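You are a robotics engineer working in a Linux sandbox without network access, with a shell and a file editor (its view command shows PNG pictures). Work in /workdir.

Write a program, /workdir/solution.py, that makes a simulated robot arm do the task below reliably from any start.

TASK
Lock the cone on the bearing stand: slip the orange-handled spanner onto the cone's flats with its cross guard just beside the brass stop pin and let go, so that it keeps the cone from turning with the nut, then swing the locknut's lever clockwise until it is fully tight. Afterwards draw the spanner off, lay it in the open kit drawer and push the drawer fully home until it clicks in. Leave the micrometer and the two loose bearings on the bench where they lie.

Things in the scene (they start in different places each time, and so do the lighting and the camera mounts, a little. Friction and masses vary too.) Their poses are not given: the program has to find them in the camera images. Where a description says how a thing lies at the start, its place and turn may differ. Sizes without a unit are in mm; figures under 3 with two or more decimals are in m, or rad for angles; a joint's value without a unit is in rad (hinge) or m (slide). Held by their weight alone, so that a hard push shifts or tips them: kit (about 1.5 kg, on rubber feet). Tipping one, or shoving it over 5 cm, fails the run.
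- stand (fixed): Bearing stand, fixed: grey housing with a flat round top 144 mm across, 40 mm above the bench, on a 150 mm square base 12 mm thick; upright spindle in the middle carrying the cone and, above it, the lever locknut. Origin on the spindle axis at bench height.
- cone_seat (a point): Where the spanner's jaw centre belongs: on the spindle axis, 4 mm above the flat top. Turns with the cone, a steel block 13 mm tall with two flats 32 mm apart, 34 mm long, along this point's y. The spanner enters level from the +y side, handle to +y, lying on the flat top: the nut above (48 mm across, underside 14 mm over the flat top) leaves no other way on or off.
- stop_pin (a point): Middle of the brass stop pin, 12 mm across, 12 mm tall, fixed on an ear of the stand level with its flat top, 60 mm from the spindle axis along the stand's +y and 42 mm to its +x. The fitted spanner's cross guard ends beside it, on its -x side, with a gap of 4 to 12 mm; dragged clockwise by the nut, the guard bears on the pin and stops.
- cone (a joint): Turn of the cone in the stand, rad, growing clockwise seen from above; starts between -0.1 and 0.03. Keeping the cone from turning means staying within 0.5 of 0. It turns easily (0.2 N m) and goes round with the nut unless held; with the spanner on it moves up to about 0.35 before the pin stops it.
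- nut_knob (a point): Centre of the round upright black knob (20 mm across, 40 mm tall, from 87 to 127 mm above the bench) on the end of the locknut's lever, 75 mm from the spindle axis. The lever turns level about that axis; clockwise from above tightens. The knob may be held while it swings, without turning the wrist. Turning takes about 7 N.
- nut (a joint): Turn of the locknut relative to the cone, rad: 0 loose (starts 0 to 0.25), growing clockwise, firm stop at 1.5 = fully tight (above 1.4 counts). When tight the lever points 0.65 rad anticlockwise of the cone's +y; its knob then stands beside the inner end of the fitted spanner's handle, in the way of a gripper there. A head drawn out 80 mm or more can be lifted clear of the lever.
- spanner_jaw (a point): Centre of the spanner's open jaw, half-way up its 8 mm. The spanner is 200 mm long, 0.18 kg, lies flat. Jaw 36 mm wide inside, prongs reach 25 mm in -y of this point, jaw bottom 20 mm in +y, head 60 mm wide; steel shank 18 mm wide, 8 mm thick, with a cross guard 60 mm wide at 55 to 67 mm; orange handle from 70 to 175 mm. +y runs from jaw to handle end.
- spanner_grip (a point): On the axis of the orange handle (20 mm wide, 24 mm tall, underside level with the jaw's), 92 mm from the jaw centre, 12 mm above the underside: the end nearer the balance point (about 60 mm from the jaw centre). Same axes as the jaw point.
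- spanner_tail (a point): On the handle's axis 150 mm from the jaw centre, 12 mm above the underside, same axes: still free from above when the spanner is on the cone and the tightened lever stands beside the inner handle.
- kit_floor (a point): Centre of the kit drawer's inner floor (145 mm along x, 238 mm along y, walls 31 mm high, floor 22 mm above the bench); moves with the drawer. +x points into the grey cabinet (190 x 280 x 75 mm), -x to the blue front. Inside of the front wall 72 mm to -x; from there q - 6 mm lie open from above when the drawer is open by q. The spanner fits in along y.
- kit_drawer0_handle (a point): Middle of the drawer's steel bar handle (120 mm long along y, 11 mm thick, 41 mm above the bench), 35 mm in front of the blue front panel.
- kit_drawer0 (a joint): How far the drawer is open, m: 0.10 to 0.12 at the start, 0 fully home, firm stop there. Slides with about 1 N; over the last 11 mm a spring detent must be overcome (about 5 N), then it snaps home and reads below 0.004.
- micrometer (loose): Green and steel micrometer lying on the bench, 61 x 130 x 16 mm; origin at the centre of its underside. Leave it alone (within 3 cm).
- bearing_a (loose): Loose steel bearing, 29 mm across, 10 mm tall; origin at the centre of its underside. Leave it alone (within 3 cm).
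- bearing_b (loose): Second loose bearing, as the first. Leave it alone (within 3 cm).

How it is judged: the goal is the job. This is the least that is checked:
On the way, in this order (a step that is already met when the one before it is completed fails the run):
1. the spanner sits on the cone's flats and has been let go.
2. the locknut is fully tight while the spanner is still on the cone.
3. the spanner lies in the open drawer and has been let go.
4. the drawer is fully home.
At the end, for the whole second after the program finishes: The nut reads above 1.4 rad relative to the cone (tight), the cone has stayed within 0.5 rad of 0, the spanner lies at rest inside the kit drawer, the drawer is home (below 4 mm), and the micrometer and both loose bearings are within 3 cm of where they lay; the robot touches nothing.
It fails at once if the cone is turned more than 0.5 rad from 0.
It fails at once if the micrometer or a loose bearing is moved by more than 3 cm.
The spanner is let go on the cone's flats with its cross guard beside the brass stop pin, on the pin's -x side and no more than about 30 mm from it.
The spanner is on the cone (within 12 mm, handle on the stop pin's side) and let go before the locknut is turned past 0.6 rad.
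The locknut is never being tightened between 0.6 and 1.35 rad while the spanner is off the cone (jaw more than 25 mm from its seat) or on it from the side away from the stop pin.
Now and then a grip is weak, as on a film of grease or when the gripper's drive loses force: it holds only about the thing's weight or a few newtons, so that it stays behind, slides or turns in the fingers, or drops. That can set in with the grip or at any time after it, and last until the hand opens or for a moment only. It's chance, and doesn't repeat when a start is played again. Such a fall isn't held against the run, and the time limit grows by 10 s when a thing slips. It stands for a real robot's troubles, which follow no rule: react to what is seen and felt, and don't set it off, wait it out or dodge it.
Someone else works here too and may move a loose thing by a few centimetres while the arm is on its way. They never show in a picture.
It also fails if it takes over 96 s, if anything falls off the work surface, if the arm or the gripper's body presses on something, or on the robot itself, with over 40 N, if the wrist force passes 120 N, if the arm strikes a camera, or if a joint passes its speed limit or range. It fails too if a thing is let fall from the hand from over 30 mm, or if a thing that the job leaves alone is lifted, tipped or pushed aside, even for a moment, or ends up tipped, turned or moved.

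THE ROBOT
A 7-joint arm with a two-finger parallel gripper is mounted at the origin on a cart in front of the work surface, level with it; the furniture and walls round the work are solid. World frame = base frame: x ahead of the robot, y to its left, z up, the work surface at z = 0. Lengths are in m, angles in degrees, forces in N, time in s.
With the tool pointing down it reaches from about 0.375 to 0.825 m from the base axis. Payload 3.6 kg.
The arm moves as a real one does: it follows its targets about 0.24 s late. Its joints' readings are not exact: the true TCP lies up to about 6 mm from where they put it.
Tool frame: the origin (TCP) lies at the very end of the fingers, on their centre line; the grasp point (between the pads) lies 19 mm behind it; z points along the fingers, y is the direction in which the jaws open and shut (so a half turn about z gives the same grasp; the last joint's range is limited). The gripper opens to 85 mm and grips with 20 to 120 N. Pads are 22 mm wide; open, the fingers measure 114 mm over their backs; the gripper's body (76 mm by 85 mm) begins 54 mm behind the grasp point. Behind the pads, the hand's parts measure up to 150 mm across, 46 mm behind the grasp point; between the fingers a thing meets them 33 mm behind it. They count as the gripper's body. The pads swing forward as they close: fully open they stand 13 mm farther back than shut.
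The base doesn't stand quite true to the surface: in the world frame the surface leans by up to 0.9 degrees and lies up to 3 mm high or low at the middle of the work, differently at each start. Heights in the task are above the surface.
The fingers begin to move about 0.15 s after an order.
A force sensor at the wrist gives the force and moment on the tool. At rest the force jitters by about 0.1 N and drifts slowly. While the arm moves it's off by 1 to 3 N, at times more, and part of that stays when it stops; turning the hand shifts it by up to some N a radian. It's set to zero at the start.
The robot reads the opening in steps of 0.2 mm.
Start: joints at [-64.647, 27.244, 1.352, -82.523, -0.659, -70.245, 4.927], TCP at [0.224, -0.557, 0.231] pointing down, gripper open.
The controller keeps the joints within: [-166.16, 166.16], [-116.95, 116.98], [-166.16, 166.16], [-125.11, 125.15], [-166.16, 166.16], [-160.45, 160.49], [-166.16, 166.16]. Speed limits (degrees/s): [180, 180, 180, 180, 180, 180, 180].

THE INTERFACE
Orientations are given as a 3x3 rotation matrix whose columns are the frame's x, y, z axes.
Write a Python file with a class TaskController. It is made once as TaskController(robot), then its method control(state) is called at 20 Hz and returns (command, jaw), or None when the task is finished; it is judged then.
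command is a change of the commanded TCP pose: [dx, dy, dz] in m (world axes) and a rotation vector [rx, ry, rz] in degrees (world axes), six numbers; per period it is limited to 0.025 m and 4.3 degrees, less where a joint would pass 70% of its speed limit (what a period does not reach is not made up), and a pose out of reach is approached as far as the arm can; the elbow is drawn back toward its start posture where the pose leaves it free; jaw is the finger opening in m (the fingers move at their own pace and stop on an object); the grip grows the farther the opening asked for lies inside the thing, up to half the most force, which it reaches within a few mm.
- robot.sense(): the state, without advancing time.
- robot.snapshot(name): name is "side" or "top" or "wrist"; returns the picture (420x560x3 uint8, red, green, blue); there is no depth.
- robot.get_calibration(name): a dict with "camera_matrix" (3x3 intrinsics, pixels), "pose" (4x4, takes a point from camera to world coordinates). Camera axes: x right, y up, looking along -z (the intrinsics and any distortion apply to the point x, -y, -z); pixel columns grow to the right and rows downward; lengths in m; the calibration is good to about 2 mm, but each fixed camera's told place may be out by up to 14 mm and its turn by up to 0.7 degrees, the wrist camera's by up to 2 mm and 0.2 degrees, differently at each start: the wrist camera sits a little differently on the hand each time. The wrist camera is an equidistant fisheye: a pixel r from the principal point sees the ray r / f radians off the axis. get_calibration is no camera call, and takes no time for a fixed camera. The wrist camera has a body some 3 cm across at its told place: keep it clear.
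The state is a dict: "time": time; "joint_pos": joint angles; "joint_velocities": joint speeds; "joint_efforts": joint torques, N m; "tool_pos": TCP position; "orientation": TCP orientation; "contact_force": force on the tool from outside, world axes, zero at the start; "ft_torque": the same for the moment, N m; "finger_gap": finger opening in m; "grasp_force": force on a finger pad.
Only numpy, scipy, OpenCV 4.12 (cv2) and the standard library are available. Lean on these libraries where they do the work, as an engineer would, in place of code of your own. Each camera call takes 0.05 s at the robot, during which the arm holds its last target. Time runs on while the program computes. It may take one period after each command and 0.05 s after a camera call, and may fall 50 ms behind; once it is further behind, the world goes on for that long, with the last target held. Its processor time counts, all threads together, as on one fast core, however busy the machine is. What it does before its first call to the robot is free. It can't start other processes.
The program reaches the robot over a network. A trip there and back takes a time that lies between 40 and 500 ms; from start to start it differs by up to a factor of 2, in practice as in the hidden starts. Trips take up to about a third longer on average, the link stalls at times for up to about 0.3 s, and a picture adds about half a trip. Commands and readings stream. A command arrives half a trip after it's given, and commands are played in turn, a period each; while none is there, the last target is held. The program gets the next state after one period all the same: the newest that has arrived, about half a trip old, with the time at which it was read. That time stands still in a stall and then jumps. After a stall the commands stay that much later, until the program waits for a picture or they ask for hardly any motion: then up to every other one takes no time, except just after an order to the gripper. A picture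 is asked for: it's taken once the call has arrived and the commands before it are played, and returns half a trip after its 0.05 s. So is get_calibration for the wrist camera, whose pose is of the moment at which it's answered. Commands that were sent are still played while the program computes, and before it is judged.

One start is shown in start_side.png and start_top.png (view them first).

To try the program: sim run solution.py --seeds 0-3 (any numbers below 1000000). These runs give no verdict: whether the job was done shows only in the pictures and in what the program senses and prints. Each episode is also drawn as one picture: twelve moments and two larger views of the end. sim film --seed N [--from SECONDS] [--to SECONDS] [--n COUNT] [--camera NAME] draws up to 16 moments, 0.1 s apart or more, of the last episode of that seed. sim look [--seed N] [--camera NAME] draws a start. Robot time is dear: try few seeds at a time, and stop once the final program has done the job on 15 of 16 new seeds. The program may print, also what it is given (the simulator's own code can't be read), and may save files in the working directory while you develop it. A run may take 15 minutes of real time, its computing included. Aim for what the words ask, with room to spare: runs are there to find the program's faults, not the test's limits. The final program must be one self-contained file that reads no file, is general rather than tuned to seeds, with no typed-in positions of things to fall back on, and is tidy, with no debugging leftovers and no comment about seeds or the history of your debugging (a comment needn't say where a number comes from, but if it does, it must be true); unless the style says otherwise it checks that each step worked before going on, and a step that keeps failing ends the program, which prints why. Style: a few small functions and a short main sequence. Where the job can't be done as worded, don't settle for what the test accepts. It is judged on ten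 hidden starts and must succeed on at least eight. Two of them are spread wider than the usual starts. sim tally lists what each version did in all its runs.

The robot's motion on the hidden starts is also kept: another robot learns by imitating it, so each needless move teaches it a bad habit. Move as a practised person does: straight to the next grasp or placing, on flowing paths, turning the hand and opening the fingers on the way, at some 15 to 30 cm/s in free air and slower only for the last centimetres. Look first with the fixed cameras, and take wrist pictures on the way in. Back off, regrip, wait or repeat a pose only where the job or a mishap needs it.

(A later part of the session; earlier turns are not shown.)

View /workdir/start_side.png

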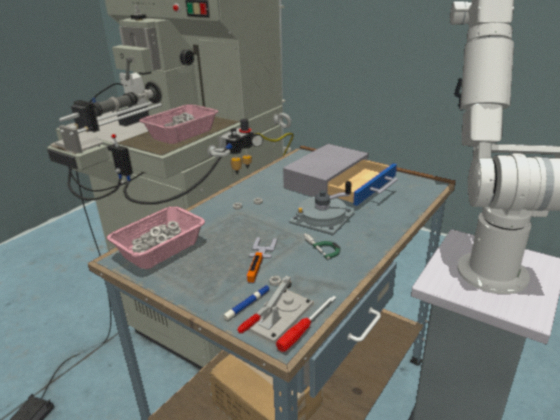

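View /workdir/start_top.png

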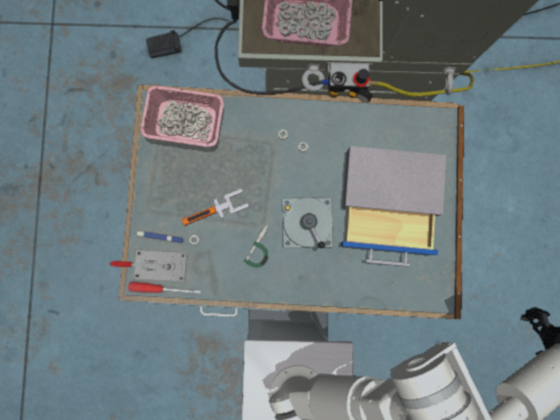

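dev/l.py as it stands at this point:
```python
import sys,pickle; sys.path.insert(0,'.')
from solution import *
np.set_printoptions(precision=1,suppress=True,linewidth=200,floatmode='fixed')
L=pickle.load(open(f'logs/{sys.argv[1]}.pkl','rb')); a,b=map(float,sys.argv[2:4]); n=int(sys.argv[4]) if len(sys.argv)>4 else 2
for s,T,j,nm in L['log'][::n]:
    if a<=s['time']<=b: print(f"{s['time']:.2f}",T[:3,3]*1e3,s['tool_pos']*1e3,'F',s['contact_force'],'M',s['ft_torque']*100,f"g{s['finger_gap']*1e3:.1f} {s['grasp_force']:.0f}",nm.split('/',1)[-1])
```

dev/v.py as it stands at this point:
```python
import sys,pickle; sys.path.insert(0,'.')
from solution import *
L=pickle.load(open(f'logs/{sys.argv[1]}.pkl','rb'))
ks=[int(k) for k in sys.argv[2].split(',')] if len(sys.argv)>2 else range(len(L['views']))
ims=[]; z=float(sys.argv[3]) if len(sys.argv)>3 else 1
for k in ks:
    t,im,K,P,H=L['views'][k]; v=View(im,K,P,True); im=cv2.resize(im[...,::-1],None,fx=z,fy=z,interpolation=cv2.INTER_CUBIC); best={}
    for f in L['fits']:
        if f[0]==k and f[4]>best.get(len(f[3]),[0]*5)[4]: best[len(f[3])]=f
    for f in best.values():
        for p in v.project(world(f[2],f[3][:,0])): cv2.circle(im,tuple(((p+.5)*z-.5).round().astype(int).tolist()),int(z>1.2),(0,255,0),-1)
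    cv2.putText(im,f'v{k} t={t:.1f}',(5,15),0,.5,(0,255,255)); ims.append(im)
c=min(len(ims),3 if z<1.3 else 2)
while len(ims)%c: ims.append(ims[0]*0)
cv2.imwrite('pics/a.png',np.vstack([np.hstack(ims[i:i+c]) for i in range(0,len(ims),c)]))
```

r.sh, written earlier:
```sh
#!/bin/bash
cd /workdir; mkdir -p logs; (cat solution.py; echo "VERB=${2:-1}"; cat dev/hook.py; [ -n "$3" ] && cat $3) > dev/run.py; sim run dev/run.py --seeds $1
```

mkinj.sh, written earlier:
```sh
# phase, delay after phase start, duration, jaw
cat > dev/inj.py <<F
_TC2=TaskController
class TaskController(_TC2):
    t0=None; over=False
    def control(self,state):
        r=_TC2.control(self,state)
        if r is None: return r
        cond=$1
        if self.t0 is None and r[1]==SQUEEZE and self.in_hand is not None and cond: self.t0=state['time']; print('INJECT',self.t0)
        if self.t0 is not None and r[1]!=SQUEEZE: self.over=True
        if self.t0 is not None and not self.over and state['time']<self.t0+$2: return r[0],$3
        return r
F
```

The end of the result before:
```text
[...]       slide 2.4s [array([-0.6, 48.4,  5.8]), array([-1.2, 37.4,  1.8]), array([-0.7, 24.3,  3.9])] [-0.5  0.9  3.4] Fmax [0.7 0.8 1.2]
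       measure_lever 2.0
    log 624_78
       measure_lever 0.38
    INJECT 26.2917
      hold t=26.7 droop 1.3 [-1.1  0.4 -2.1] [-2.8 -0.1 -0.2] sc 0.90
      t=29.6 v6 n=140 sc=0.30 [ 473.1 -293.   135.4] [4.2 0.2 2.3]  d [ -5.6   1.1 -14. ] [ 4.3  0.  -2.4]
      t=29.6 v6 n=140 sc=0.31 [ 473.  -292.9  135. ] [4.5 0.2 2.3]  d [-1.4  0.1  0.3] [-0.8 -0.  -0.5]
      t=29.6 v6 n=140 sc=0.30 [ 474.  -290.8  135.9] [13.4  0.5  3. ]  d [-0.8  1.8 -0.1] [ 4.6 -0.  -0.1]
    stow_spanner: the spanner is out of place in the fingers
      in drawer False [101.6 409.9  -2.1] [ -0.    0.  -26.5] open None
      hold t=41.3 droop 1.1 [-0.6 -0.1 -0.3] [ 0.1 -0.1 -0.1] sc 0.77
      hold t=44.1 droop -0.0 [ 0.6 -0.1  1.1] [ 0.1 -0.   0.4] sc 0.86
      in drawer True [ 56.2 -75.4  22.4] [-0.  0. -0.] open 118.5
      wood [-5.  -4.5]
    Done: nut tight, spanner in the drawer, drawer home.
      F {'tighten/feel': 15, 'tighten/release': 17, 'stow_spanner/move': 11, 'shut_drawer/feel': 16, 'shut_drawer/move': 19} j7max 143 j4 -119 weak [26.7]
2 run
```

```bash
cd /workdir; python3 dev/l.py 502_71 26 42 5 | cut -c1-125; python3 dev/v.py 624_78 5,6,7;  cp pics/a.png pics/b.png; python3 dev/v.py 502_71; ls -t pics/film*_17.png | head -1; cp $(ls -t pics/film*_17.png | head -1) pics/c.png
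```

View /workdir/pics/c.png

View /workdir/pics/b.png

```text
pics/film_48_17.png
```

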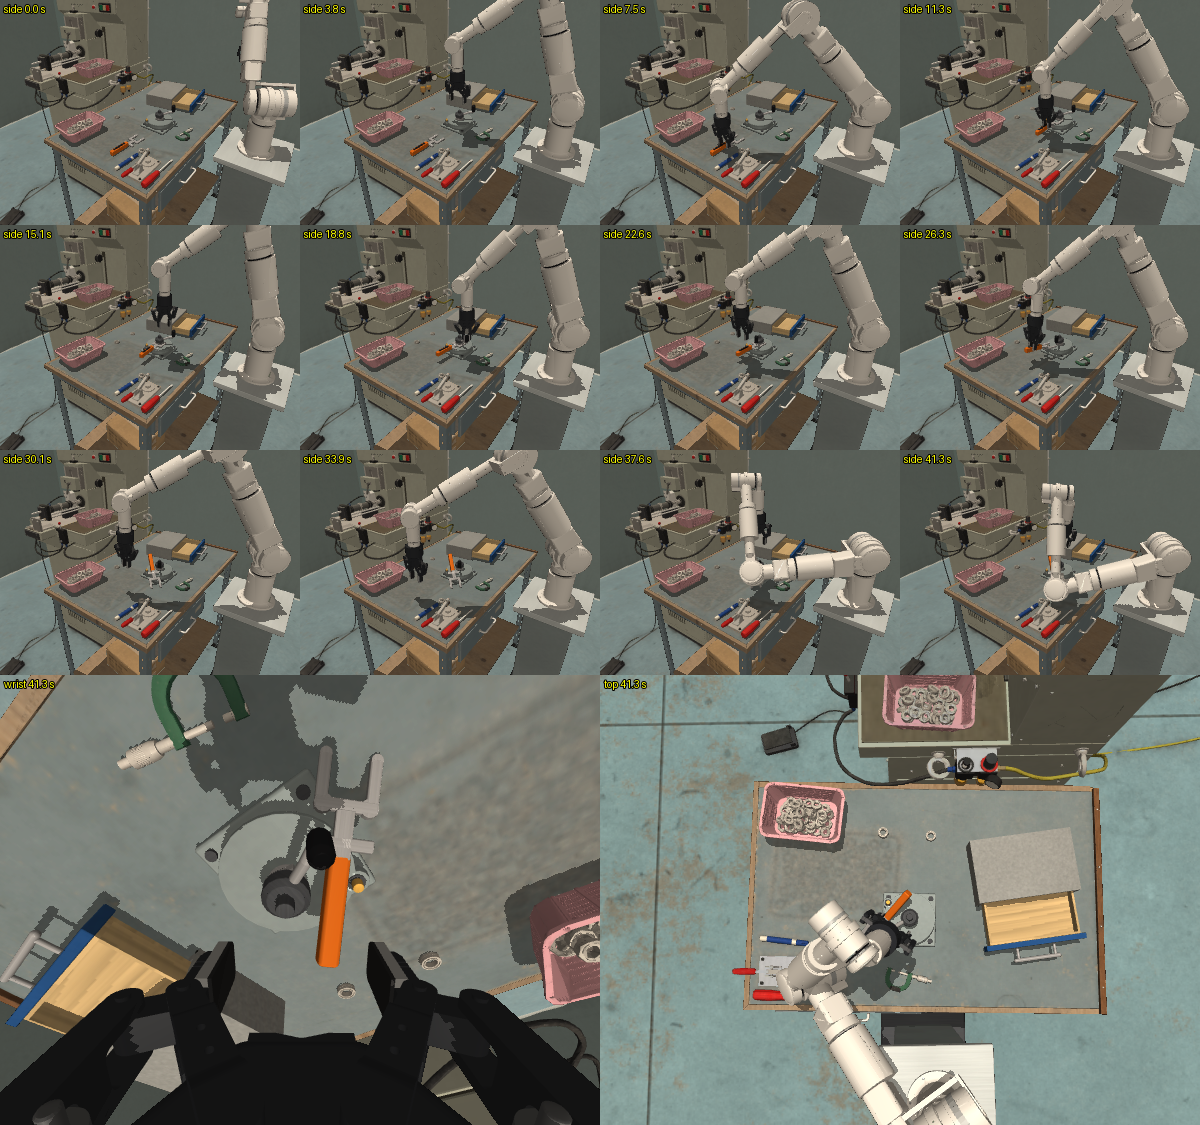

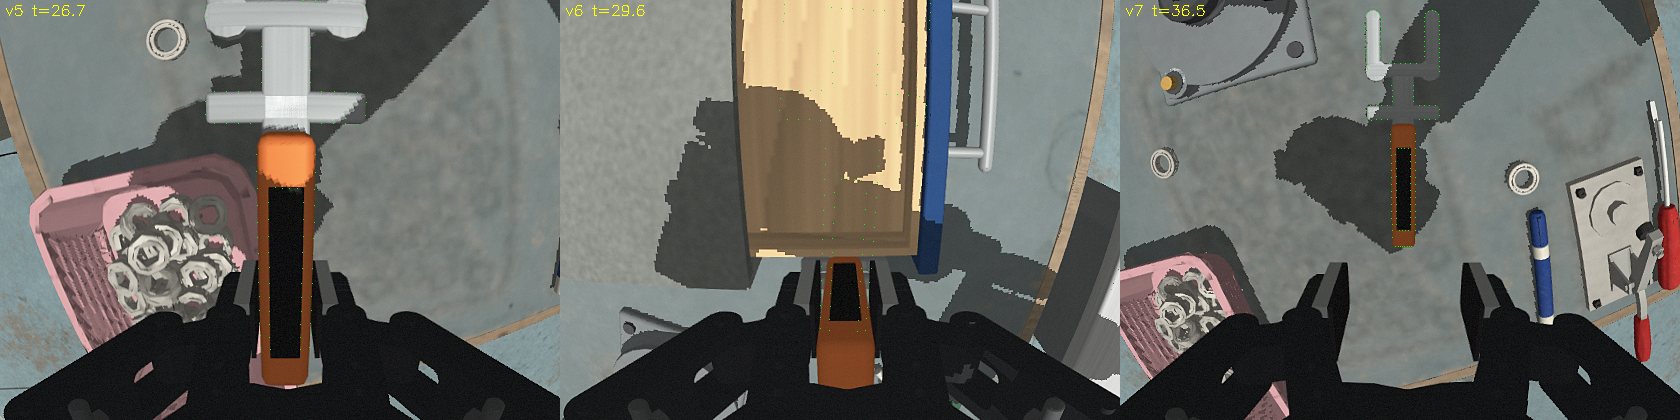

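```bash
cd /workdir && cat -n solution.py
```

```bash
cd /workdir && cat dev/r.sh dev/mkinj.sh dev/hook.py; sim tally
```

```text
     1	"""Lock the cone with the spanner, tighten the locknut, put the spanner away, shut the drawer.
     2	
     3	Poses are 4x4 matrices in metres. Offsets within a thing's frame, and speeds, are in mm and mm/s.
     4	  stand:   origin on the spindle axis at bench height, the spanner enters from +y
     5	  spanner: origin under the jaw centre, +y along the handle
     6	  drawer:  origin at bench height under the middle of the front wall's inside, +x into the cabinet
     7	"""
     8	from itertools import chain
     9	
    10	import cv2
    11	import numpy as np
    12	from numpy.linalg import inv, norm
    13	from scipy.ndimage import gaussian_filter1d
    14	from scipy.spatial.transform import Rotation
    15	
    16	cv2.setNumThreads(1)
    17	
    18	MM = 1e-3
    19	PERIOD = 0.05
    20	FAST, BRISK, SLOW, CREEP = 280, 160, 45, 22     # mm/s
    21	TURN_RATE = 1.2                                 # rad/s
    22	TRIES = 4
    23	
    24	FLAT_TOP, DRAWER_FLOOR = 40, 22                 # heights above the bench
    25	OVER_KNOB = 145                                 # clears everything on the bench
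    26	INNER_GRIP, TAIL_GRIP = 88, 128                 # along the spanner, from the jaw centre
    27	LEVER = 75
    28	TIGHT = np.pi / 2 + 0.43                        # lever's heading when tight, guard on the pin
    29	WIDE, AJAR, SQUEEZE = 0.070, 0.046, 0.008       # finger openings, m
    30	
    31	ORANGE = (5, 160, 60), (17, 255, 255)           # HSV ranges
    32	BRASS = (15, 90, 50), (32, 255, 255)
    33	BLUE = (103, 120, 30), (120, 255, 255)
    34	WARMTH = 1, 0, -1                               # red less blue
    35	
    36	
    37	class Mishap(Exception):
    38	    """A step did not work."""
    39	
    40	
    41	# ---------------------------------------------------------------- geometry
    42	
    43	def shifted(pose, x=0, y=0, z=0, pitch=0, roll=0, yaw=0):
    44	    """The pose moved (mm) and then turned (rad) in its own frame."""
    45	    step = np.eye(4)
    46	    step[:3, :3] = Rotation.from_rotvec([pitch, roll, yaw]).as_matrix()
    47	    step[:3, 3] = np.array([x, y, z]) * MM
    48	    return pose @ step
    49	
    50	
    51	def level(point, yaw):
    52	    """An upright pose at a world point."""
    53	    return shifted(np.eye(4), *(point / MM), yaw=yaw)
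    54	
    55	
    56	def raised(pose, height):
    57	    """The pose moved vertically to a height in mm."""
    58	    return shifted(np.eye(4), z=height - pose[2, 3] / MM) @ pose
    59	
    60	
    61	def world(pose, points):
    62	    return np.asarray(points) * MM @ pose[:3, :3].T + pose[:3, 3]
    63	
    64	
    65	def local(pose, points):
    66	    return (points - pose[:3, 3]) @ pose[:3, :3] / MM
    67	
    68	
    69	def heading(pose):
    70	    return np.arctan2(pose[1, 0], pose[0, 0])
    71	
    72	
    73	def drooped(spanner, pivot, angle):
    74	    """The spanner turned head down about the point of its handle at pivot."""
    75	    return shifted(shifted(spanner, 0, pivot, 15, pitch=angle), 0, -pivot, -15)
    76	
    77	
    78	def seat(stand):
    79	    """The spanner's pose on the cone, taking the cone in the middle of its starting range."""
    80	    return shifted(stand, z=FLAT_TOP, yaw=0.035)
    81	
    82	
    83	def hand(pose, x, y, z, lean=0, yaw=0):
    84	    """Tool pose with the fingertips at a point of the frame, pointing down, camera toward -y."""
    85	    down = np.array([[0, -1, 0, 0], [-1, 0, 0, 0], [0, 0, -1, 0], [0, 0, 0, 1]])
    86	    return shifted(pose, x, y, z, pitch=lean, yaw=yaw) @ down
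    87	
    88	
    89	# ---------------------------------------------------------------- outlines
    90	# An outline is an array of point pairs: a point on an edge and one a little farther along it.
    91	
    92	def line(start, end, step=4):
    93	    start, span = np.array(start, float), np.subtract(end, start)
    94	    count = max(2, round(norm(span) / step))
    95	    points = start + np.outer((np.arange(count) + 0.5) / count, span)
    96	    return np.stack([points, points + span / norm(span)], 1)
    97	
    98	
    99	def arc(x, y, z, radius, step=4, start=0, end=2 * np.pi):
   100	    a = np.linspace(start, end, round((end - start) * radius / step), endpoint=False)
   101	    points = np.c_[x + radius * np.cos(a), y + radius * np.sin(a), np.full(len(a), z)]
   102	    return np.stack([points, points + np.c_[-np.sin(a), np.cos(a), 0 * a]], 1)
   103	
   104	
   105	def mirrored(axis, *edges):
   106	    half = np.vstack(edges)
   107	    return np.vstack([half, half * np.where(np.arange(3) == axis, -1, 1)])
   108	
   109	
   110	STAND = np.vstack([
   111	    arc(0, 0, 40, 72, 5), arc(0, 0, 71, 23.8),                               # flat top, nut
   112	    arc(42, 60, 52, 6, 2), arc(42, 60, 40, 9.5, 3),                          # pin, its washer
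   113	    *(arc(x, y, 16, 7, 2.5) for x, y in ((60, -60), (-60, -60), (-60, 60))),  # bolts
   114	    mirrored(0, mirrored(1, line((75, 30, 11), (75, 70, 11), 5),             # base
   115	                         line((30, 75, 11), (70, 75, 11), 5)))])
   116	SPANNER = mirrored(
   117	    0, line((18, -18, 6), (18, 16, 6)), line((30, -18, 6), (30, 28, 6)),     # prong
   118	    arc(24, -19, 7, 6, 3, np.pi), line((0, 20, 7), (13, 20, 7)),
   119	    line((9, 36, 6), (9, 54, 6)), line((30, 56, 7), (30, 66, 7)),            # shank, guard
   120	    line((11, 55, 7), (29, 55, 7)), line((11, 67, 7), (29, 67, 7)),
   121	    line((10, 74, 21), (10, 170, 21), 6), line((0, 175, 23), (8, 175, 23), 2),  # handle
   122	    line((6, 90, 24), (6, 157, 24), 6),                                      # its black inlay
   123	    line((0, 88, 24), (5, 88, 24), 2), line((0, 159, 24), (5, 159, 24), 2))
   124	SEATED_SPANNER = SPANNER[SPANNER[:, 0, 1] > 32]                              # not under the nut
   125	LEVER_ARM = mirrored(1, line((28, 5.5, 74), (58, 5.5, 88), 3))
   126	DRAWER = mirrored(
   127	    1, line((-20.5, 0, 62), (-20.5, 130, 62), 10), line((-18, 136.5, 62), (-9, 136.5, 62), 2),  # blue front
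   128	    *(line((x, 0, 41), (x, 45, 41), 5) for x in (-61, -51)),                 # bar
   129	    *(line((-48, y, 41), (-28, y, 41), 2.5) for y in (47.2, 54.8)),          # its posts
   130	    *(line((x, 0, 53), (x, 115, 53), 10) for x in (-6.2, 0)),                # walls
   131	    *(line((2, y, 53), (26, y, 53)) for y in (119, 125)))
   132	
   133	
   134	# ---------------------------------------------------------------- vision
   135	
   136	class View:
   137	    """A picture and the camera that took it."""
   138	
   139	    def __init__(self, image, matrix, pose, fisheye):
   140	        self.focal, self.centre, self.pose, self.fisheye = matrix[0, 0], matrix[:2, 2], pose, fisheye
   141	        self.hsv = cv2.cvtColor(image, cv2.COLOR_RGB2HSV)
   142	        self.log = np.log(image.astype(np.float32) + 12)    # keeps its contrast in shadow
   143	
   144	    def project(self, points):
   145	        p = local(self.pose, points) * [1, -1, -1]
   146	        r = norm(p[..., :2], axis=-1, keepdims=True) + 1e-9
   147	        scale = np.arctan2(r, p[..., 2:]) / r if self.fisheye else 1 / p[..., 2:]
   148	        return p[..., :2] * scale * self.focal + self.centre
   149	
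   150	    def unproject(self, pixels, height):
   151	        p = (pixels - self.centre) / self.focal
   152	        r = norm(p, axis=1) + 1e-9
   153	        rays = np.c_[p, r / np.tan(r) if self.fisheye else np.ones_like(r)] * [1, -1, -1]
   154	        rays = rays @ self.pose[:3, :3].T
   155	        return self.pose[:3, 3] + rays * (height * MM - self.pose[2, 3]) / rays[:, 2:]
   156	
   157	    def read(self, pixels):
   158	        grid = pixels.astype(np.float32).reshape(-1, pixels.shape[-2], 2)
   159	        values = cv2.remap(self.log, grid, None, cv2.INTER_LINEAR, borderMode=cv2.BORDER_REPLICATE)
   160	        return values.reshape(*pixels.shape[:-1], 3)
   161	
   162	    def colours(self, pose, points):
   163	        return self.read(self.project(world(pose, points)))
   164	
   165	    def blobs(self, colour, height):
   166	        """Patches of a colour, taken to lie at a height: (pose with +y lengthwise, length, width)."""
   167	        mask = cv2.morphologyEx(cv2.inRange(self.hsv, *colour), cv2.MORPH_CLOSE, np.ones((5, 5)))
   168	        for contour in cv2.findContours(mask, cv2.RETR_EXTERNAL, cv2.CHAIN_APPROX_NONE)[0]:
   169	            if len(contour) >= 5:
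   170	                points = self.unproject(contour[:, 0], height)[:, :2] / MM
   171	                (x, y), (a, b), degrees = cv2.minAreaRect(points.astype(np.float32))
   172	                yaw = np.radians(degrees + 90 * (a > b))
   173	                yield shifted(np.eye(4), x, y, height, yaw=yaw), max(a, b), min(a, b)
   174	
   175	    def edges(self, pose, outline, reach):
   176	        """Edge strength, 0 to 1, at half-pixel steps across each outline point, and the normals."""
   177	        pixels, ahead = self.project(world(pose, outline)).swapaxes(0, 1)
   178	        along = (ahead - pixels) / norm(ahead - pixels, axis=1, keepdims=True)
   179	        across = along[:, ::-1] * [1, -1]
   180	        grid = pixels[:, None] + across[:, None] * np.arange(-reach, reach + 1)[:, None] / 2
   181	        strips = np.mean([self.read(grid + k * along[:, None]) for k in range(-2, 3)], 0)
   182	        slope = gaussian_filter1d(strips, 1.6, axis=1, order=1)
   183	        size = np.sqrt(slope.mean(2) ** 2 + 9 * slope.var(2))   # hue counts more than brightness
   184	        return 0.7 * size ** 2 / (size ** 2 + 0.02 ** 2) + 0.3 * size / (size + 0.1), across
   185	
   186	
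   187	def align(view, pose, outline, spread, reach=64):
   188	    """Cross-entropy search for the nearby pose whose outline lies best on the picture's edges.
   189	
   190	    spread is the doubt in x, y, z (mm) and in pitch, roll, yaw (degrees) about the outline's middle.
   191	    """
   192	    pixels = view.project(world(pose, outline[:, 0]))
   193	    seen = ((pixels > 4) & (pixels < np.array(view.hsv.shape[1::-1]) - 5)).all(1)
   194	    if seen.sum() < 20:
   195	        return 0.0, pose
   196	    outline, pixels = outline[seen], pixels[seen]
   197	    middle = outline[:, 0].mean(0)
   198	
   199	    def nudged(d):
   200	        return shifted(shifted(pose, *(middle + d[:3]), *np.radians(d[3:])), *-middle)
   201	
   202	    strength, across = view.edges(pose, outline, reach)
   203	    slopes = np.array([20 * ((view.project(world(nudged(d / 10), outline[:, 0])) - pixels) * across).sum(1)
   204	                       for d in np.eye(6)])
   205	    rng, rows = np.random.default_rng(0), np.arange(len(outline))
   206	    mean, cov = np.zeros(6), np.diag(np.square(spread))
   207	    for _ in range(14):
   208	        trials = rng.multivariate_normal(mean, cov, 400, method="eigh")
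   209	        offsets = trials @ slopes
   210	        soft = gaussian_filter1d(strength, 0.3 + 0.3 * np.median(offsets.std(0)), axis=1)
   211	        scores = soft[rows, np.clip(offsets + reach + 0.5, 0, 2 * reach).astype(int)].mean(1)
   212	        best = trials[np.argsort(scores)[-32:]]
   213	        cov = 0.5 * (best - mean).T @ (best - mean) / len(best) + 0.7 * np.cov(best.T)
   214	        mean = best.mean(0)
   215	    return scores.max(), nudged(mean)
   216	
   217	
   218	def fit(view, pose, outline, spread):
   219	    """Score (0 to 1) and pose of an outline near a guess: a wide search, then a narrow one."""
   220	    pose = align(view, pose, outline, spread)[1]
   221	    return align(view, pose, outline, np.minimum(spread, (0.7, 0.7, 1.5, 0.7, 0.7, 0.4)), reach=16)
   222	
   223	
   224	def best_of(candidates, least, complaint):
   225	    score, pose = max(candidates, key=lambda c: c[0], default=(0, None))
   226	    if score < least:
   227	        raise Mishap(complaint)
   228	    return pose
   229	
   230	
   231	def spot_stand(view):
   232	    """From afar: a brass pin in grey surroundings, with the dark nut at the right distance from it."""
   233	    nut, top, around = (arc(0, 0, z, r, 8)[:, 0] for z, r in ((70, 17), (40, 34), (0, 20)))
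   234	
   235	    def contrast(pose):
   236	        return (np.percentile(view.colours(pose, top).mean(1), 30)
   237	                - np.percentile(view.colours(pose, nut).mean(1), 85))
   238	
   239	    turns = [shifted(shifted(np.eye(4), yaw=a), -42, -60, -52) for a in np.radians(range(0, 360, 5))]
   240	    pins = [pin for pin, length, _ in view.blobs(BRASS, 52)
   241	            if length < 20 and np.percentile(view.colours(pin, around) @ WARMTH, 85) < 0.15]
   242	    guesses = sorted((max(pin @ turns, key=contrast) for pin in pins), key=contrast)
   243	    return best_of([fit(view, g, STAND, (3, 3, 0, 0, 0, 3)) for g in guesses[-2:] if contrast(g) > 0.1],
   244	                   0.4, "the stand is not to be seen")
   245	
   246	
   247	def spot_drawer(view):
   248	    """From afar: the blue front, with the wooden floor behind it."""
   249	    floor = line((50, -80, -40), (50, 80, -40), 20)[:, 0]
   250	    sides = [shifted(blob, yaw=a) for blob, length, width in view.blobs(BLUE, 62)
   251	             if 230 < length < 310 and width < 50 for a in (0, np.pi)]
   252	    warmth = [(np.median(view.colours(p, floor) @ WARMTH), p) for p in sides]
   253	    return shifted(best_of(warmth, 0.15, "the open drawer is not to be seen"), 13, 0, -62)
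   254	
   255	
   256	def spot_spanner(view, heights):
   257	    """Guesses at the spanner's pose from each end of each orange patch, best first."""
   258	    guesses = [shifted(shifted(blob, yaw=a), 0, -70 - length / 2, -20)
   259	               for height in heights for blob, length, width in view.blobs(ORANGE, height + 20)
   260	               if 55 < length < 135 and 12 < width < 45 for a in (0, np.pi)]
   261	    return sorted((align(view, g, SPANNER, (3, 5, 0, 0, 0, 2)) for g in guesses), key=lambda c: -c[0])
   262	
   263	
   264	def measure_stand(view, guess):
   265	    pin = world(guess, (42, 60, 50))
   266	    offsets = [blob[:3, 3] - pin for blob, length, _ in view.blobs(BRASS, 50) if 8 < length < 24]
   267	    found = [fit(view, level(guess[:3, 3] + d, heading(guess)), STAND, (3, 3, 4, 0, 0, 2))
   268	             for d in offsets if norm(d) < 0.05]
   269	    return best_of(found, 0.45, "the stand is not where the top camera showed it")
   270	
   271	
   272	def measure_spanner(view, guess, outline=SPANNER):
   273	    """Pose of the spanner out of the hand: where expected, or elsewhere in view, perhaps tilted."""
   274	    starts = [level(guess[:3, 3], heading(guess))]
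   275	    starts += [pose for _, pose in spot_spanner(view, [guess[2, 3] / MM])[:1]]
   276	    found = [fit(view, pose, outline, (3, 4, 3, 0, 0, 2)) for pose in starts]
   277	    if max(score for score, _ in found) < 0.72:
   278	        starts = [drooped(pose, 120, angle) for _, pose in spot_spanner(view, (0, 25, 50, 75))[:4]
< truncated lines 279-454 >
...	
   455	    def main(self):
   456	        for step in (self.survey, self.fit_spanner, self.tighten, self.stow_spanner, self.shut_drawer):
   457	            for retry in range(TRIES):
   458	                try:
   459	                    yield from step(retry)
   460	                    break
   461	                except Mishap as mishap:
   462	                    print(f"{step.__name__}: {mishap}")
   463	            else:
   464	                print(f"Giving up: {step.__name__} failed {TRIES} times.")
   465	                return
   466	        print("Done: nut tight, spanner in the drawer, drawer home.")
   467	
   468	    # The five steps. Each ends with a check and can be started again after a mishap.
   469	
   470	    def survey(self, retry):
   471	        """Find everything from above, then measure the stand on the way to the spanner."""
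   472	        view = self.arm.look_from("top")
   473	        stand, drawer = spot_stand(view), spot_drawer(view)
   474	        spanner = best_of(spot_spanner(view, [0]), 0.55, "the spanner is not to be seen")
   475	        yield from self.arm.move((hand(stand, 0, 45, 160 + 20 * retry), FAST))
   476	        self.stand = measure_stand(self.arm.look(), stand)
   477	        self.arm.sync()
   478	        top_error = self.stand[:3, 3] - stand[:3, 3]
   479	        self.spanner, self.drawer = (level(p[:3, 3] + top_error, heading(p)) for p in (spanner, drawer))
   480	
   481	    def fit_spanner(self, retry):
   482	        """Slide the spanner along the flat top onto the cone and let go."""
   483	        if retry:
   484	            yield from self.find_spanner()
   485	        yield from self.hover(INNER_GRIP, from_above=retry)
   486	        if self.free_spot is None:
   487	            self.free_spot = self.spanner
   488	        yield from self.take_spanner(INNER_GRIP)
   489	        stand = self.stand if self.on_cone(30) else (yield from self.bring_to_stand())
   490	        yield from self.slide_on(seat(stand))
   491	        yield from self.let_go()
   492	        self.calm = self.arm.state["contact_force"]
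   493	        yield from self.inspect_stand()
   494	
   495	    def tighten(self, retry):
   496	        """Swing the knob round to the nut's stop, the hand turning with it."""
   497	        arm = self.arm
   498	        if retry:
   499	            yield from arm.release()
   500	            yield from self.inspect_stand()
   501	
   502	        def on_knob(angle, z=100):
   503	            return hand(self.stand, LEVER * np.cos(angle), LEVER * np.sin(angle), z, yaw=angle - TIGHT)
   504	
   505	        def at_stop(_):
   506	            x, y, _ = local(self.stand, arm.state["tool_pos"])
   507	            force = (arm.state["contact_force"] - self.calm) @ self.stand[:3, :3]
   508	            return y > 0 and np.arctan2(y, x) < TIGHT + 0.15 and force @ [-y, x, 0] / LEVER > 10
   509	
   510	        yield from arm.move((on_knob(self.lever, 148), BRISK), (on_knob(self.lever), 100))
   511	        yield from arm.grip()
   512	        swing = [(on_knob(a), 80 if a > TIGHT else CREEP) for a in np.arange(self.lever, TIGHT - 0.45, -0.04)]
   513	        if not (yield from arm.feel(*swing, felt=at_stop)):
   514	            raise Mishap("the lever met no stop")
   515	        yield from arm.release()
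   516	
   517	        self.spanner = shifted(self.stand, z=FLAT_TOP, yaw=-0.1)
   518	        yield from arm.move((raised(arm.target, OVER_KNOB + 5), BRISK),
   519	                            (hand(self.spanner, 0, TAIL_GRIP - 10, 100), BRISK),
   520	                            (hand(self.spanner, 0, TAIL_GRIP, 85), BRISK))
   521	        view = arm.look()
   522	        self.spanner = measure_spanner(view, self.spanner, SEATED_SPANNER)
   523	        self.lever = measure_lever(view, self.stand)
   524	        if self.lever > TIGHT + 0.06:
   525	            raise Mishap("the lever is short of tight")
   526	
   527	    def stow_spanner(self, retry):
   528	        """Draw the spanner off by its tail and lay it in the drawer."""
   529	        arm, grip = self.arm, TAIL_GRIP
   530	        if retry:
   531	            yield from self.find_spanner()
   532	            if norm(local(self.stand, world(self.spanner, (0, INNER_GRIP, 0)))[:2]) > 150:
   533	                grip = INNER_GRIP
   534	            yield from self.hover(grip, from_above=True)
   535	            if self.stowed():
   536	                return
   537	        yield from self.take_spanner(grip)
   538	        yield from arm.move(*self.way_up(OVER_KNOB), settle=False)
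   539	        self.check_hold(arm.look())
   540	        if self.droop > 0.15:
   541	            raise Mishap("the spanner droops in the fingers")
   542	
   543	        yield from arm.move(*self.carrying((shifted(self.drawer, 45, -60, OVER_KNOB), FAST)))
   544	        view = arm.look()
   545	        self.check_hold(view)
   546	        self.drawer = measure_drawer(view, self.drawer)
   547	        self.opening = bare_wood(view, self.drawer).max(initial=0) + 6
   548	        if self.opening < 80:
   549	            raise Mishap("the drawer is not open far enough")
   550	        bed = shifted(self.drawer, (self.opening - 6) / 2, -75, DRAWER_FLOOR)
   551	        yield from self.lay(bed)
   552	        yield from arm.move((hand(bed, 0, grip, 60), BRISK), (hand(bed, -20, 100, 95), BRISK))
   553	        self.spanner = measure_spanner(arm.look(), bed)
   554	        if not self.stowed():
   555	            raise Mishap("the spanner does not lie in the drawer")
   556	
   557	    def shut_drawer(self, retry):
   558	        """Push the bar with the shut fingers, through the detent and up to the firm stop."""
   559	        arm, home = self.arm, self.opening
   560	        bar = shifted(self.drawer, -72)     # where the fingertips stand as they meet the bar
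   561	        lean = np.clip(4 * (0.4 - norm(bar[:2, 3])), 0, 0.35)       # close to the base, lean for reach
   562	
   563	        def pushing(travel, z=28):
   564	            return hand(bar, travel, 0, z, lean)
   565	
   566	        def at_stop(force):
   567	            past_detent = local(bar, arm.state["tool_pos"])[0] > home - 2
   568	            return -force @ bar[:3, 0] > (6 if past_detent else 11) + 3 * retry
   569	
   570	        arm.jaw = 0.0
   571	        start = home - 16 if retry else 0
   572	        if not (yield from arm.feel(
   573	                (pushing(start - 14, 100), FAST), (pushing(start - 16, 40), BRISK), (pushing(start - 8), 100),
   574	                (pushing(start + 4), SLOW), (pushing(home - 12), 120), (pushing(home - 4), CREEP),
   575	                (pushing(home + 14), 15), felt=at_stop)):
   576	            raise Mishap("the drawer met no stop")
   577	        yield from arm.move((pushing(home - 12, 36), 100), (pushing(home - 12, 130), BRISK))
   578	        if len(bare_wood(arm.look(), shifted(self.drawer, home))) > 6:
   579	            raise Mishap("the drawer is not home")
   580	
   581	    # Handling the spanner
   582	
   583	    def hover(self, grip, from_above):
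   584	        over = hand(self.spanner, 0, grip, 80)
   585	        yield from self.arm.move(*[(raised(over, OVER_KNOB + 20), FAST)] * bool(from_above), (over, FAST))
   586	        outline = SEATED_SPANNER if self.on_cone(30) else SPANNER
   587	        self.spanner = measure_spanner(self.arm.look(), self.spanner, outline)
   588	        self.arm.sync()
   589	
   590	    def take_spanner(self, grip):
   591	        self.arm.jaw = AJAR
   592	        yield from self.arm.move(*((hand(self.spanner, 0, grip, z), speed)
   593	                                   for z, speed in ((48, BRISK), (18, 110), (7, SLOW))))
   594	        yield from self.arm.grip()
   595	        self.in_hand, self.droop = inv(self.arm.pose) @ self.spanner, 0.0
   596	
   597	    def carrying(self, *legs):
   598	        """Legs for the hand, from legs for the spanner in it."""
   599	        return [(pose @ inv(self.in_hand), speed) for pose, speed in legs]
   600	
   601	    def way_up(self, height):
   602	        """Legs that lift the held spanner to a height. From the cone it is drawn off first, and the
   603	        tail rises as soon as the prongs are past the nut, to clear whatever stands behind it."""
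   604	        self.spanner = start = self.arm.target @ self.in_hand
   605	        legs = []
   606	        if self.on_cone(55):
   607	            seated = local(start, self.stand[:3, 3])[1]
   608	            legs = [(drooped(shifted(start, x, seated + y, z), -25, tail_up), speed)
   609	                    for x, y, z, tail_up, speed in ((0, 15, 2.5, 0, SLOW), (-1, 42, 3, 0, 80),
   610	                                                    (-1, 60, 6, 0.24, 120), (3, 100, 18, 0.24, BRISK))
   611	                    if seated + y > 0]
   612	            start = shifted(start, 4, seated + 112)
   613	        return self.carrying(*legs, (raised(level(start[:3, 3], heading(start)), height), 220))
   614	
   615	    def check_hold(self, view):
   616	        """See how the spanner lies in the fingers."""
   617	        tool = self.arm.pose
   618	        expected = tool @ self.in_hand
   619	        pose = measure_hold(view, expected, local(expected, tool[:3, 3])[1])
   620	        self.droop = np.arcsin(local(expected, expected[:3, 3] + MM * pose[:3, 1])[2])
   621	        if self.droop > 0.035:
   622	            pose = drooped(pose, local(pose, world(tool, (0, 0, -8)))[1], -self.droop)
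   623	        self.in_hand = inv(tool) @ level(pose[:3, 3], heading(pose))
   624	
   625	    def bring_to_stand(self):
   626	        """Carry the spanner in front of the cone. Returns the stand's pose as seen from there."""
   627	        front = shifted(seat(self.stand), y=56, z=32)
   628	        x, y, _ = local(self.stand, self.spanner[:3, 3])
   629	        round_the_knob = [(shifted(front, np.clip(x, -110, 110), z=16), FAST)] if y < 45 and abs(x) > 60 else []
   630	        yield from self.arm.move(*self.way_up(self.spanner[2, 3] / MM + 55),
   631	                                 *self.carrying(*round_the_knob, (shifted(front, z=22), FAST), (front, BRISK)))
   632	        view = self.arm.look()
   633	        self.check_hold(view)
   634	        rim = STAND[(STAND[:, 0, 1] > 30) & (np.abs(STAND[:, 0, 0]) > 33)]
   635	        return best_of([fit(view, self.stand, rim, (2.5, 2.5, 2, 0, 0, 0.5))], 0.4, "the stop pin is not in view")
   636	
   637	    def slide_on(self, lane):
   638	        """Push the jaw home, mid-way between flat top and nut. A prong that catches is eased sideways."""
   639	        arm, torque = self.arm, self.arm.state["ft_torque"]
   640	
   641	        def jaw_out(tool):
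   642	            return local(lane, (tool @ self.in_hand)[:3, 3])[1]
   643	
   644	        for _ in range(5):
   645	            legs = [(shifted(lane, y=y, z=z), speed) for y, z, speed
   646	                    in ((52, 11, 100), (50, 4.3, SLOW), (33, 4.3, CREEP), (6, 4.3, 60), (-1, 3.3, SLOW)) if y < jaw_out(arm.target)]
   647	            caught = legs and (yield from arm.feel(*self.carrying(*legs), felt=lambda f: f @ lane[:3, 1] > 5))
   648	            self.spanner = arm.pose @ self.in_hand
   649	            if not caught or jaw_out(arm.pose) < 4:
   650	                return
   651	            lane = shifted(lane, x=np.copysign(1.5, (arm.state["ft_torque"] - torque)[2]))
   652	            yield from arm.move(*self.carrying((shifted(lane, y=jaw_out(arm.pose) + 5, z=4.3), SLOW)))
   653	        raise Mishap("the jaw does not go onto the cone")
   654	
   655	    def lay(self, bed):
   656	        """Lower the spanner onto a level bed and let go. A drooping one is laid down about its tips."""
   657	        reach = local(self.in_hand, np.zeros(3))[1] + 25
   658	        angles = np.linspace(self.droop, 0, 4) if self.droop > 0.1 else [0]
   659	        poses = [shifted(bed, y=reach * (np.cos(a) - 1), z=reach * np.sin(a) + 2) for a in angles]
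   660	        legs = [(shifted(poses[0], z=z), BRISK) for z in (55, 14) if poses[0][2, 3] + z * MM < 0.16]
   661	        yield from self.arm.feel(*self.carrying(*legs, *((pose, SLOW) for pose in poses)), felt=lambda f: norm(f) > 15)
   662	        self.spanner = self.arm.pose @ self.in_hand
   663	        if local(bed, self.spanner[:3, 3])[2] > 15:
   664	            raise Mishap("the spanner has met something on its way down")
   665	        yield from self.let_go()
   666	
   667	    def let_go(self):
   668	        self.in_hand = None
   669	        yield from self.arm.release()
   670	
   671	    def inspect_stand(self):
   672	        """Rise toward the knob, check that the spanner sits on the cone and see where the lever points."""
   673	        arm = self.arm
   674	        yield from arm.move((raised(arm.target, max(90, arm.target[2, 3] / MM + 45)), BRISK),
   675	                            (hand(self.stand, -45, 20, 165, yaw=1.0), FAST))
   676	        view = arm.look()
   677	        self.stand = measure_stand(view, self.stand)
   678	        self.spanner = measure_spanner(view, self.spanner, SEATED_SPANNER)
   679	        self.lever = measure_lever(view, self.stand)
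   680	        if not self.on_cone(6):
   681	            raise Mishap("the spanner does not sit on the cone")
   682	
   683	    def find_spanner(self):
   684	        """After a mishap: put the spanner down if it is still held, rise and find it."""
   685	        arm = self.arm
   686	        if self.in_hand is not None and arm.gripping:
   687	            yield from arm.move(*self.way_up(OVER_KNOB), *self.carrying((raised(self.free_spot, OVER_KNOB), FAST)))
   688	            yield from self.lay(self.free_spot)
   689	        if arm.jaw == SQUEEZE:
   690	            yield from self.let_go()
   691	        yield from arm.move((raised(arm.target, 190), BRISK))
   692	        arm.jaw = WIDE
   693	        try:
   694	            self.spanner = measure_spanner(arm.look(), self.spanner)
   695	        except Mishap:
   696	            spotted = [c for name in ("top", "side") for c in spot_spanner(arm.look_from(name), [0])]
   697	            self.spanner = best_of(spotted, 0.45, "the spanner is not to be seen")
   698	            yield from arm.move((hand(self.spanner, 0, 70, 190), FAST))
   699	            self.spanner = measure_spanner(arm.look(), self.spanner)
   700	
   701	    def on_cone(self, within):
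   702	        """Whether the jaw lies on the flat top, facing the cone and within some mm of its seat."""
   703	        offset = inv(seat(self.stand)) @ self.spanner
   704	        x, y, z = offset[:3, 3] / MM
   705	        return abs(x) < 6 and abs(y) < within and abs(z) < 9 and abs(heading(offset)) < 0.25
   706	
   707	    def stowed(self):
   708	        corners = local(self.drawer, world(self.spanner, [(-30, -25, 0), (30, -25, 0), (0, 175, 0)]))
   709	        return np.all((corners > (-5, -124, 10)) & (corners < (150, 124, DRAWER_FLOOR + 9)))
```

```text
#!/bin/bash
cd /workdir; mkdir -p logs; (cat solution.py; echo "VERB=${2:-1}"; cat dev/hook.py; [ -n "$3" ] && cat $3) > dev/run.py; sim run dev/run.py --seeds $1
# phase, delay after phase start, duration, jaw
cat > dev/inj.py <<F
_TC2=TaskController
class TaskController(_TC2):
    t0=None; over=False
    def control(self,state):
        r=_TC2.control(self,state)
        if r is None: return r
        cond=$1
        if self.t0 is None and r[1]==SQUEEZE and self.in_hand is not None and cond: self.t0=state['time']; print('INJECT',self.t0)
        if self.t0 is not None and r[1]!=SQUEEZE: self.over=True
        if self.t0 is not None and not self.over and state['time']<self.t0+$2: return r[0],$3
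        return r
F

# ---- dev hook
import pickle as _pk, os as _os
np.set_printoptions(precision=1,suppress=True,linewidth=200)
_L=dict(log=[],views=[],fits=[])
_TC=TaskController
def _f(T): return f"{T[:3,3]*1e3} {np.degrees(Rotation.from_matrix(T[:3,:3]).as_rotvec())}"
_look=Arm.look
def _lk(self):
    v=_look(self); _L['views'].append((self.state['time'],cv2.cvtColor(v.hsv,cv2.COLOR_HSV2RGB) if 0 else np.round(np.exp(v.log)-12).astype(np.uint8),self.lens,v.pose,self.pose)); return v
Arm.look=_lk
_fit=fit
def fit(view,pose,outline,spread):
    r=_fit(view,pose,outline,spread); _L['fits'].append((len(_L['views'])-1 if view.fisheye else -1,pose,r[1],outline,r[0],spread))
    if VERB and view.fisheye and (VERB>1 or r[0]<.56 and len(outline) not in(156,98)): print(f"  t={_L['views'][-1][0]:.1f} v{len(_L['views'])-1} n={len(outline)} sc={r[0]:.2f} {_f(r[1])}  d {_f(inv(pose)@r[1])}")
    return r
for _n in ('measure_lever',):
    def _w(*a,_g=globals()[_n],_n=_n):
        r=_g(*a)
        if VERB: print('  ',_n,round(float(r-(np.pi/2 if 'lever' in _n else 0)),3))
        return r
    globals()[_n]=_w
_bw=bare_wood
def bare_wood(v,d):
    r=_bw(v,d)
    if len(r)<40: print('  wood',r)
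    return r
class TaskController(_TC):
    def slide_on(self,lane):
        n=len(_L['log'])
        try: yield from _TC.slide_on(self,lane)
        finally:
            S=[l[0] for l in _L['log'][n:]]; P=np.array([local(lane,world(np.block([[s['orientation'],s['tool_pos'][:,None]],[0,0,0,1]])@self.in_hand,(0,-20,0))) for s in S])+[0,20,0]
            F=np.array([(s['contact_force']-S[0]['contact_force'])@lane[:3,:3] for s in S])
            print('  slide %.1fs'%(len(S)*.05),[P[np.abs(P[:,1]-y).argmin()] for y in(48,38,25)],P[-1],'Fmax',np.abs(F).max(0))
    def stowed(self):
        r=_TC.stowed(self); print('  in drawer',r,_f(inv(self.drawer)@self.spanner),'open',self.opening); return r
    def check_hold(self,view):
        a=self.in_hand; _TC.check_hold(self,view)
        print('  hold t=%.1f droop %.1f'%(self.arm.state['time'],np.degrees(self.droop)),_f(inv(a)@self.in_hand),'sc %.2f'%_L['fits'][-1][4])
    def control(self,state):
        try: r=_TC.control(self,state)
        except Exception:
            import traceback; print(traceback.format_exc()); r=None
        g=self.script; nm=[]
        while g is not None and hasattr(g,'gi_code'): nm.append(g.gi_code.co_name); g=g.gi_yieldfrom
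        _L['log'].append((state,self.arm.target.copy(),self.arm.jaw,'/'.join(nm[1:-1])))
        if r is None:
            ph={}
            for s_,T_,j_,n_ in _L['log']:
                k_='/'.join(n_.split('/')[:2]); ph[k_]=max(ph.get(k_,0),round(float(norm(s_['contact_force']))))
            print('  F',{k:v for k,v in ph.items() if v>9},'j7max',round(max(abs(l[0]['joint_pos'][6]) for l in _L['log'])),'j4',round(min(l[0]['joint_pos'][3] for l in _L['log'])), 'weak',[round(l[0]['time'],1) for l,m in zip(_L['log'][1:],_L['log']) if l[2]==SQUEEZE and l[0]['grasp_force']<45<=m[0]['grasp_force']])
        if r is None or len(_L['log'])%400==0:
            if 'id' not in _L: _L['id']='%.0f_%.0f'%tuple(self.stand[:2,3]*1e3) if self.stand is not None else 'x'; print('log',_L['id'])
            _pk.dump(_L,open('/workdir/logs/%s.pkl'%_L['id'],'wb'))
        return r
versions 1-1: 1 runs
version 2, dev/grab.py: 15 runs, on seeds 1-15; peak wrist force 0 N, highest fall 0 mm, largest shift of a thing to be left alone 0 mm
version 3, dev/col.py: 4 runs, on seeds 0-3; peak wrist force 2 N, highest fall 0 mm, largest shift of a thing to be left alone 0 mm
version 4, dev/col2.py: 2 runs, on seeds 4-5; peak wrist force 26 N, highest fall 0 mm, largest shift of a thing to be left alone 0 mm
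version 5, dev/run.py: 2 runs, on seeds 0-1; peak wrist force 49 N, highest fall 1 mm, largest shift of a thing to be left alone 0 mm
version 6, dev/run.py: 3 runs, on seeds 1-3; peak wrist force 41 N, highest fall 1 mm, largest shift of a thing to be left alone 0 mm
version 7, dev/run.py: 4 runs, on seeds 2-5; peak wrist force 27 N, highest fall 1 mm, largest shift of a thing to be left alone 0 mm
version 8, dev/run.py: 6 runs, on seeds 6-11; peak wrist force 25 N, highest fall 1 mm, largest shift of a thing to be left alone 0 mm
version 9, dev/run.py: 3 runs, on seeds 12-14; peak wrist force 46 N, highest fall 100 mm, largest shift of a thing to be left alone 0 mm
version 10, dev/run.py: 2 runs, on seeds 12-13; peak wrist force 59 N, highest fall 4 mm, largest shift of a thing to be left alone 0 mm
version 11, dev/run.py: 2 runs, on seeds 15-16; peak wrist force 19 N, highest fall 1 mm, largest shift of a thing to be left alone 0 mm
version 12, dev/run.py: 2 runs, on seeds 12-13; peak wrist force 32 N, highest fall 1 mm, largest shift of a thing to be left alone 0 mm
version 13, dev/run.py: 2 runs, on seeds 17-18; peak wrist force 46 N, highest fall 4 mm, largest shift of a thing to be left alone 0 mm
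The program as it stands hasn't run.
```

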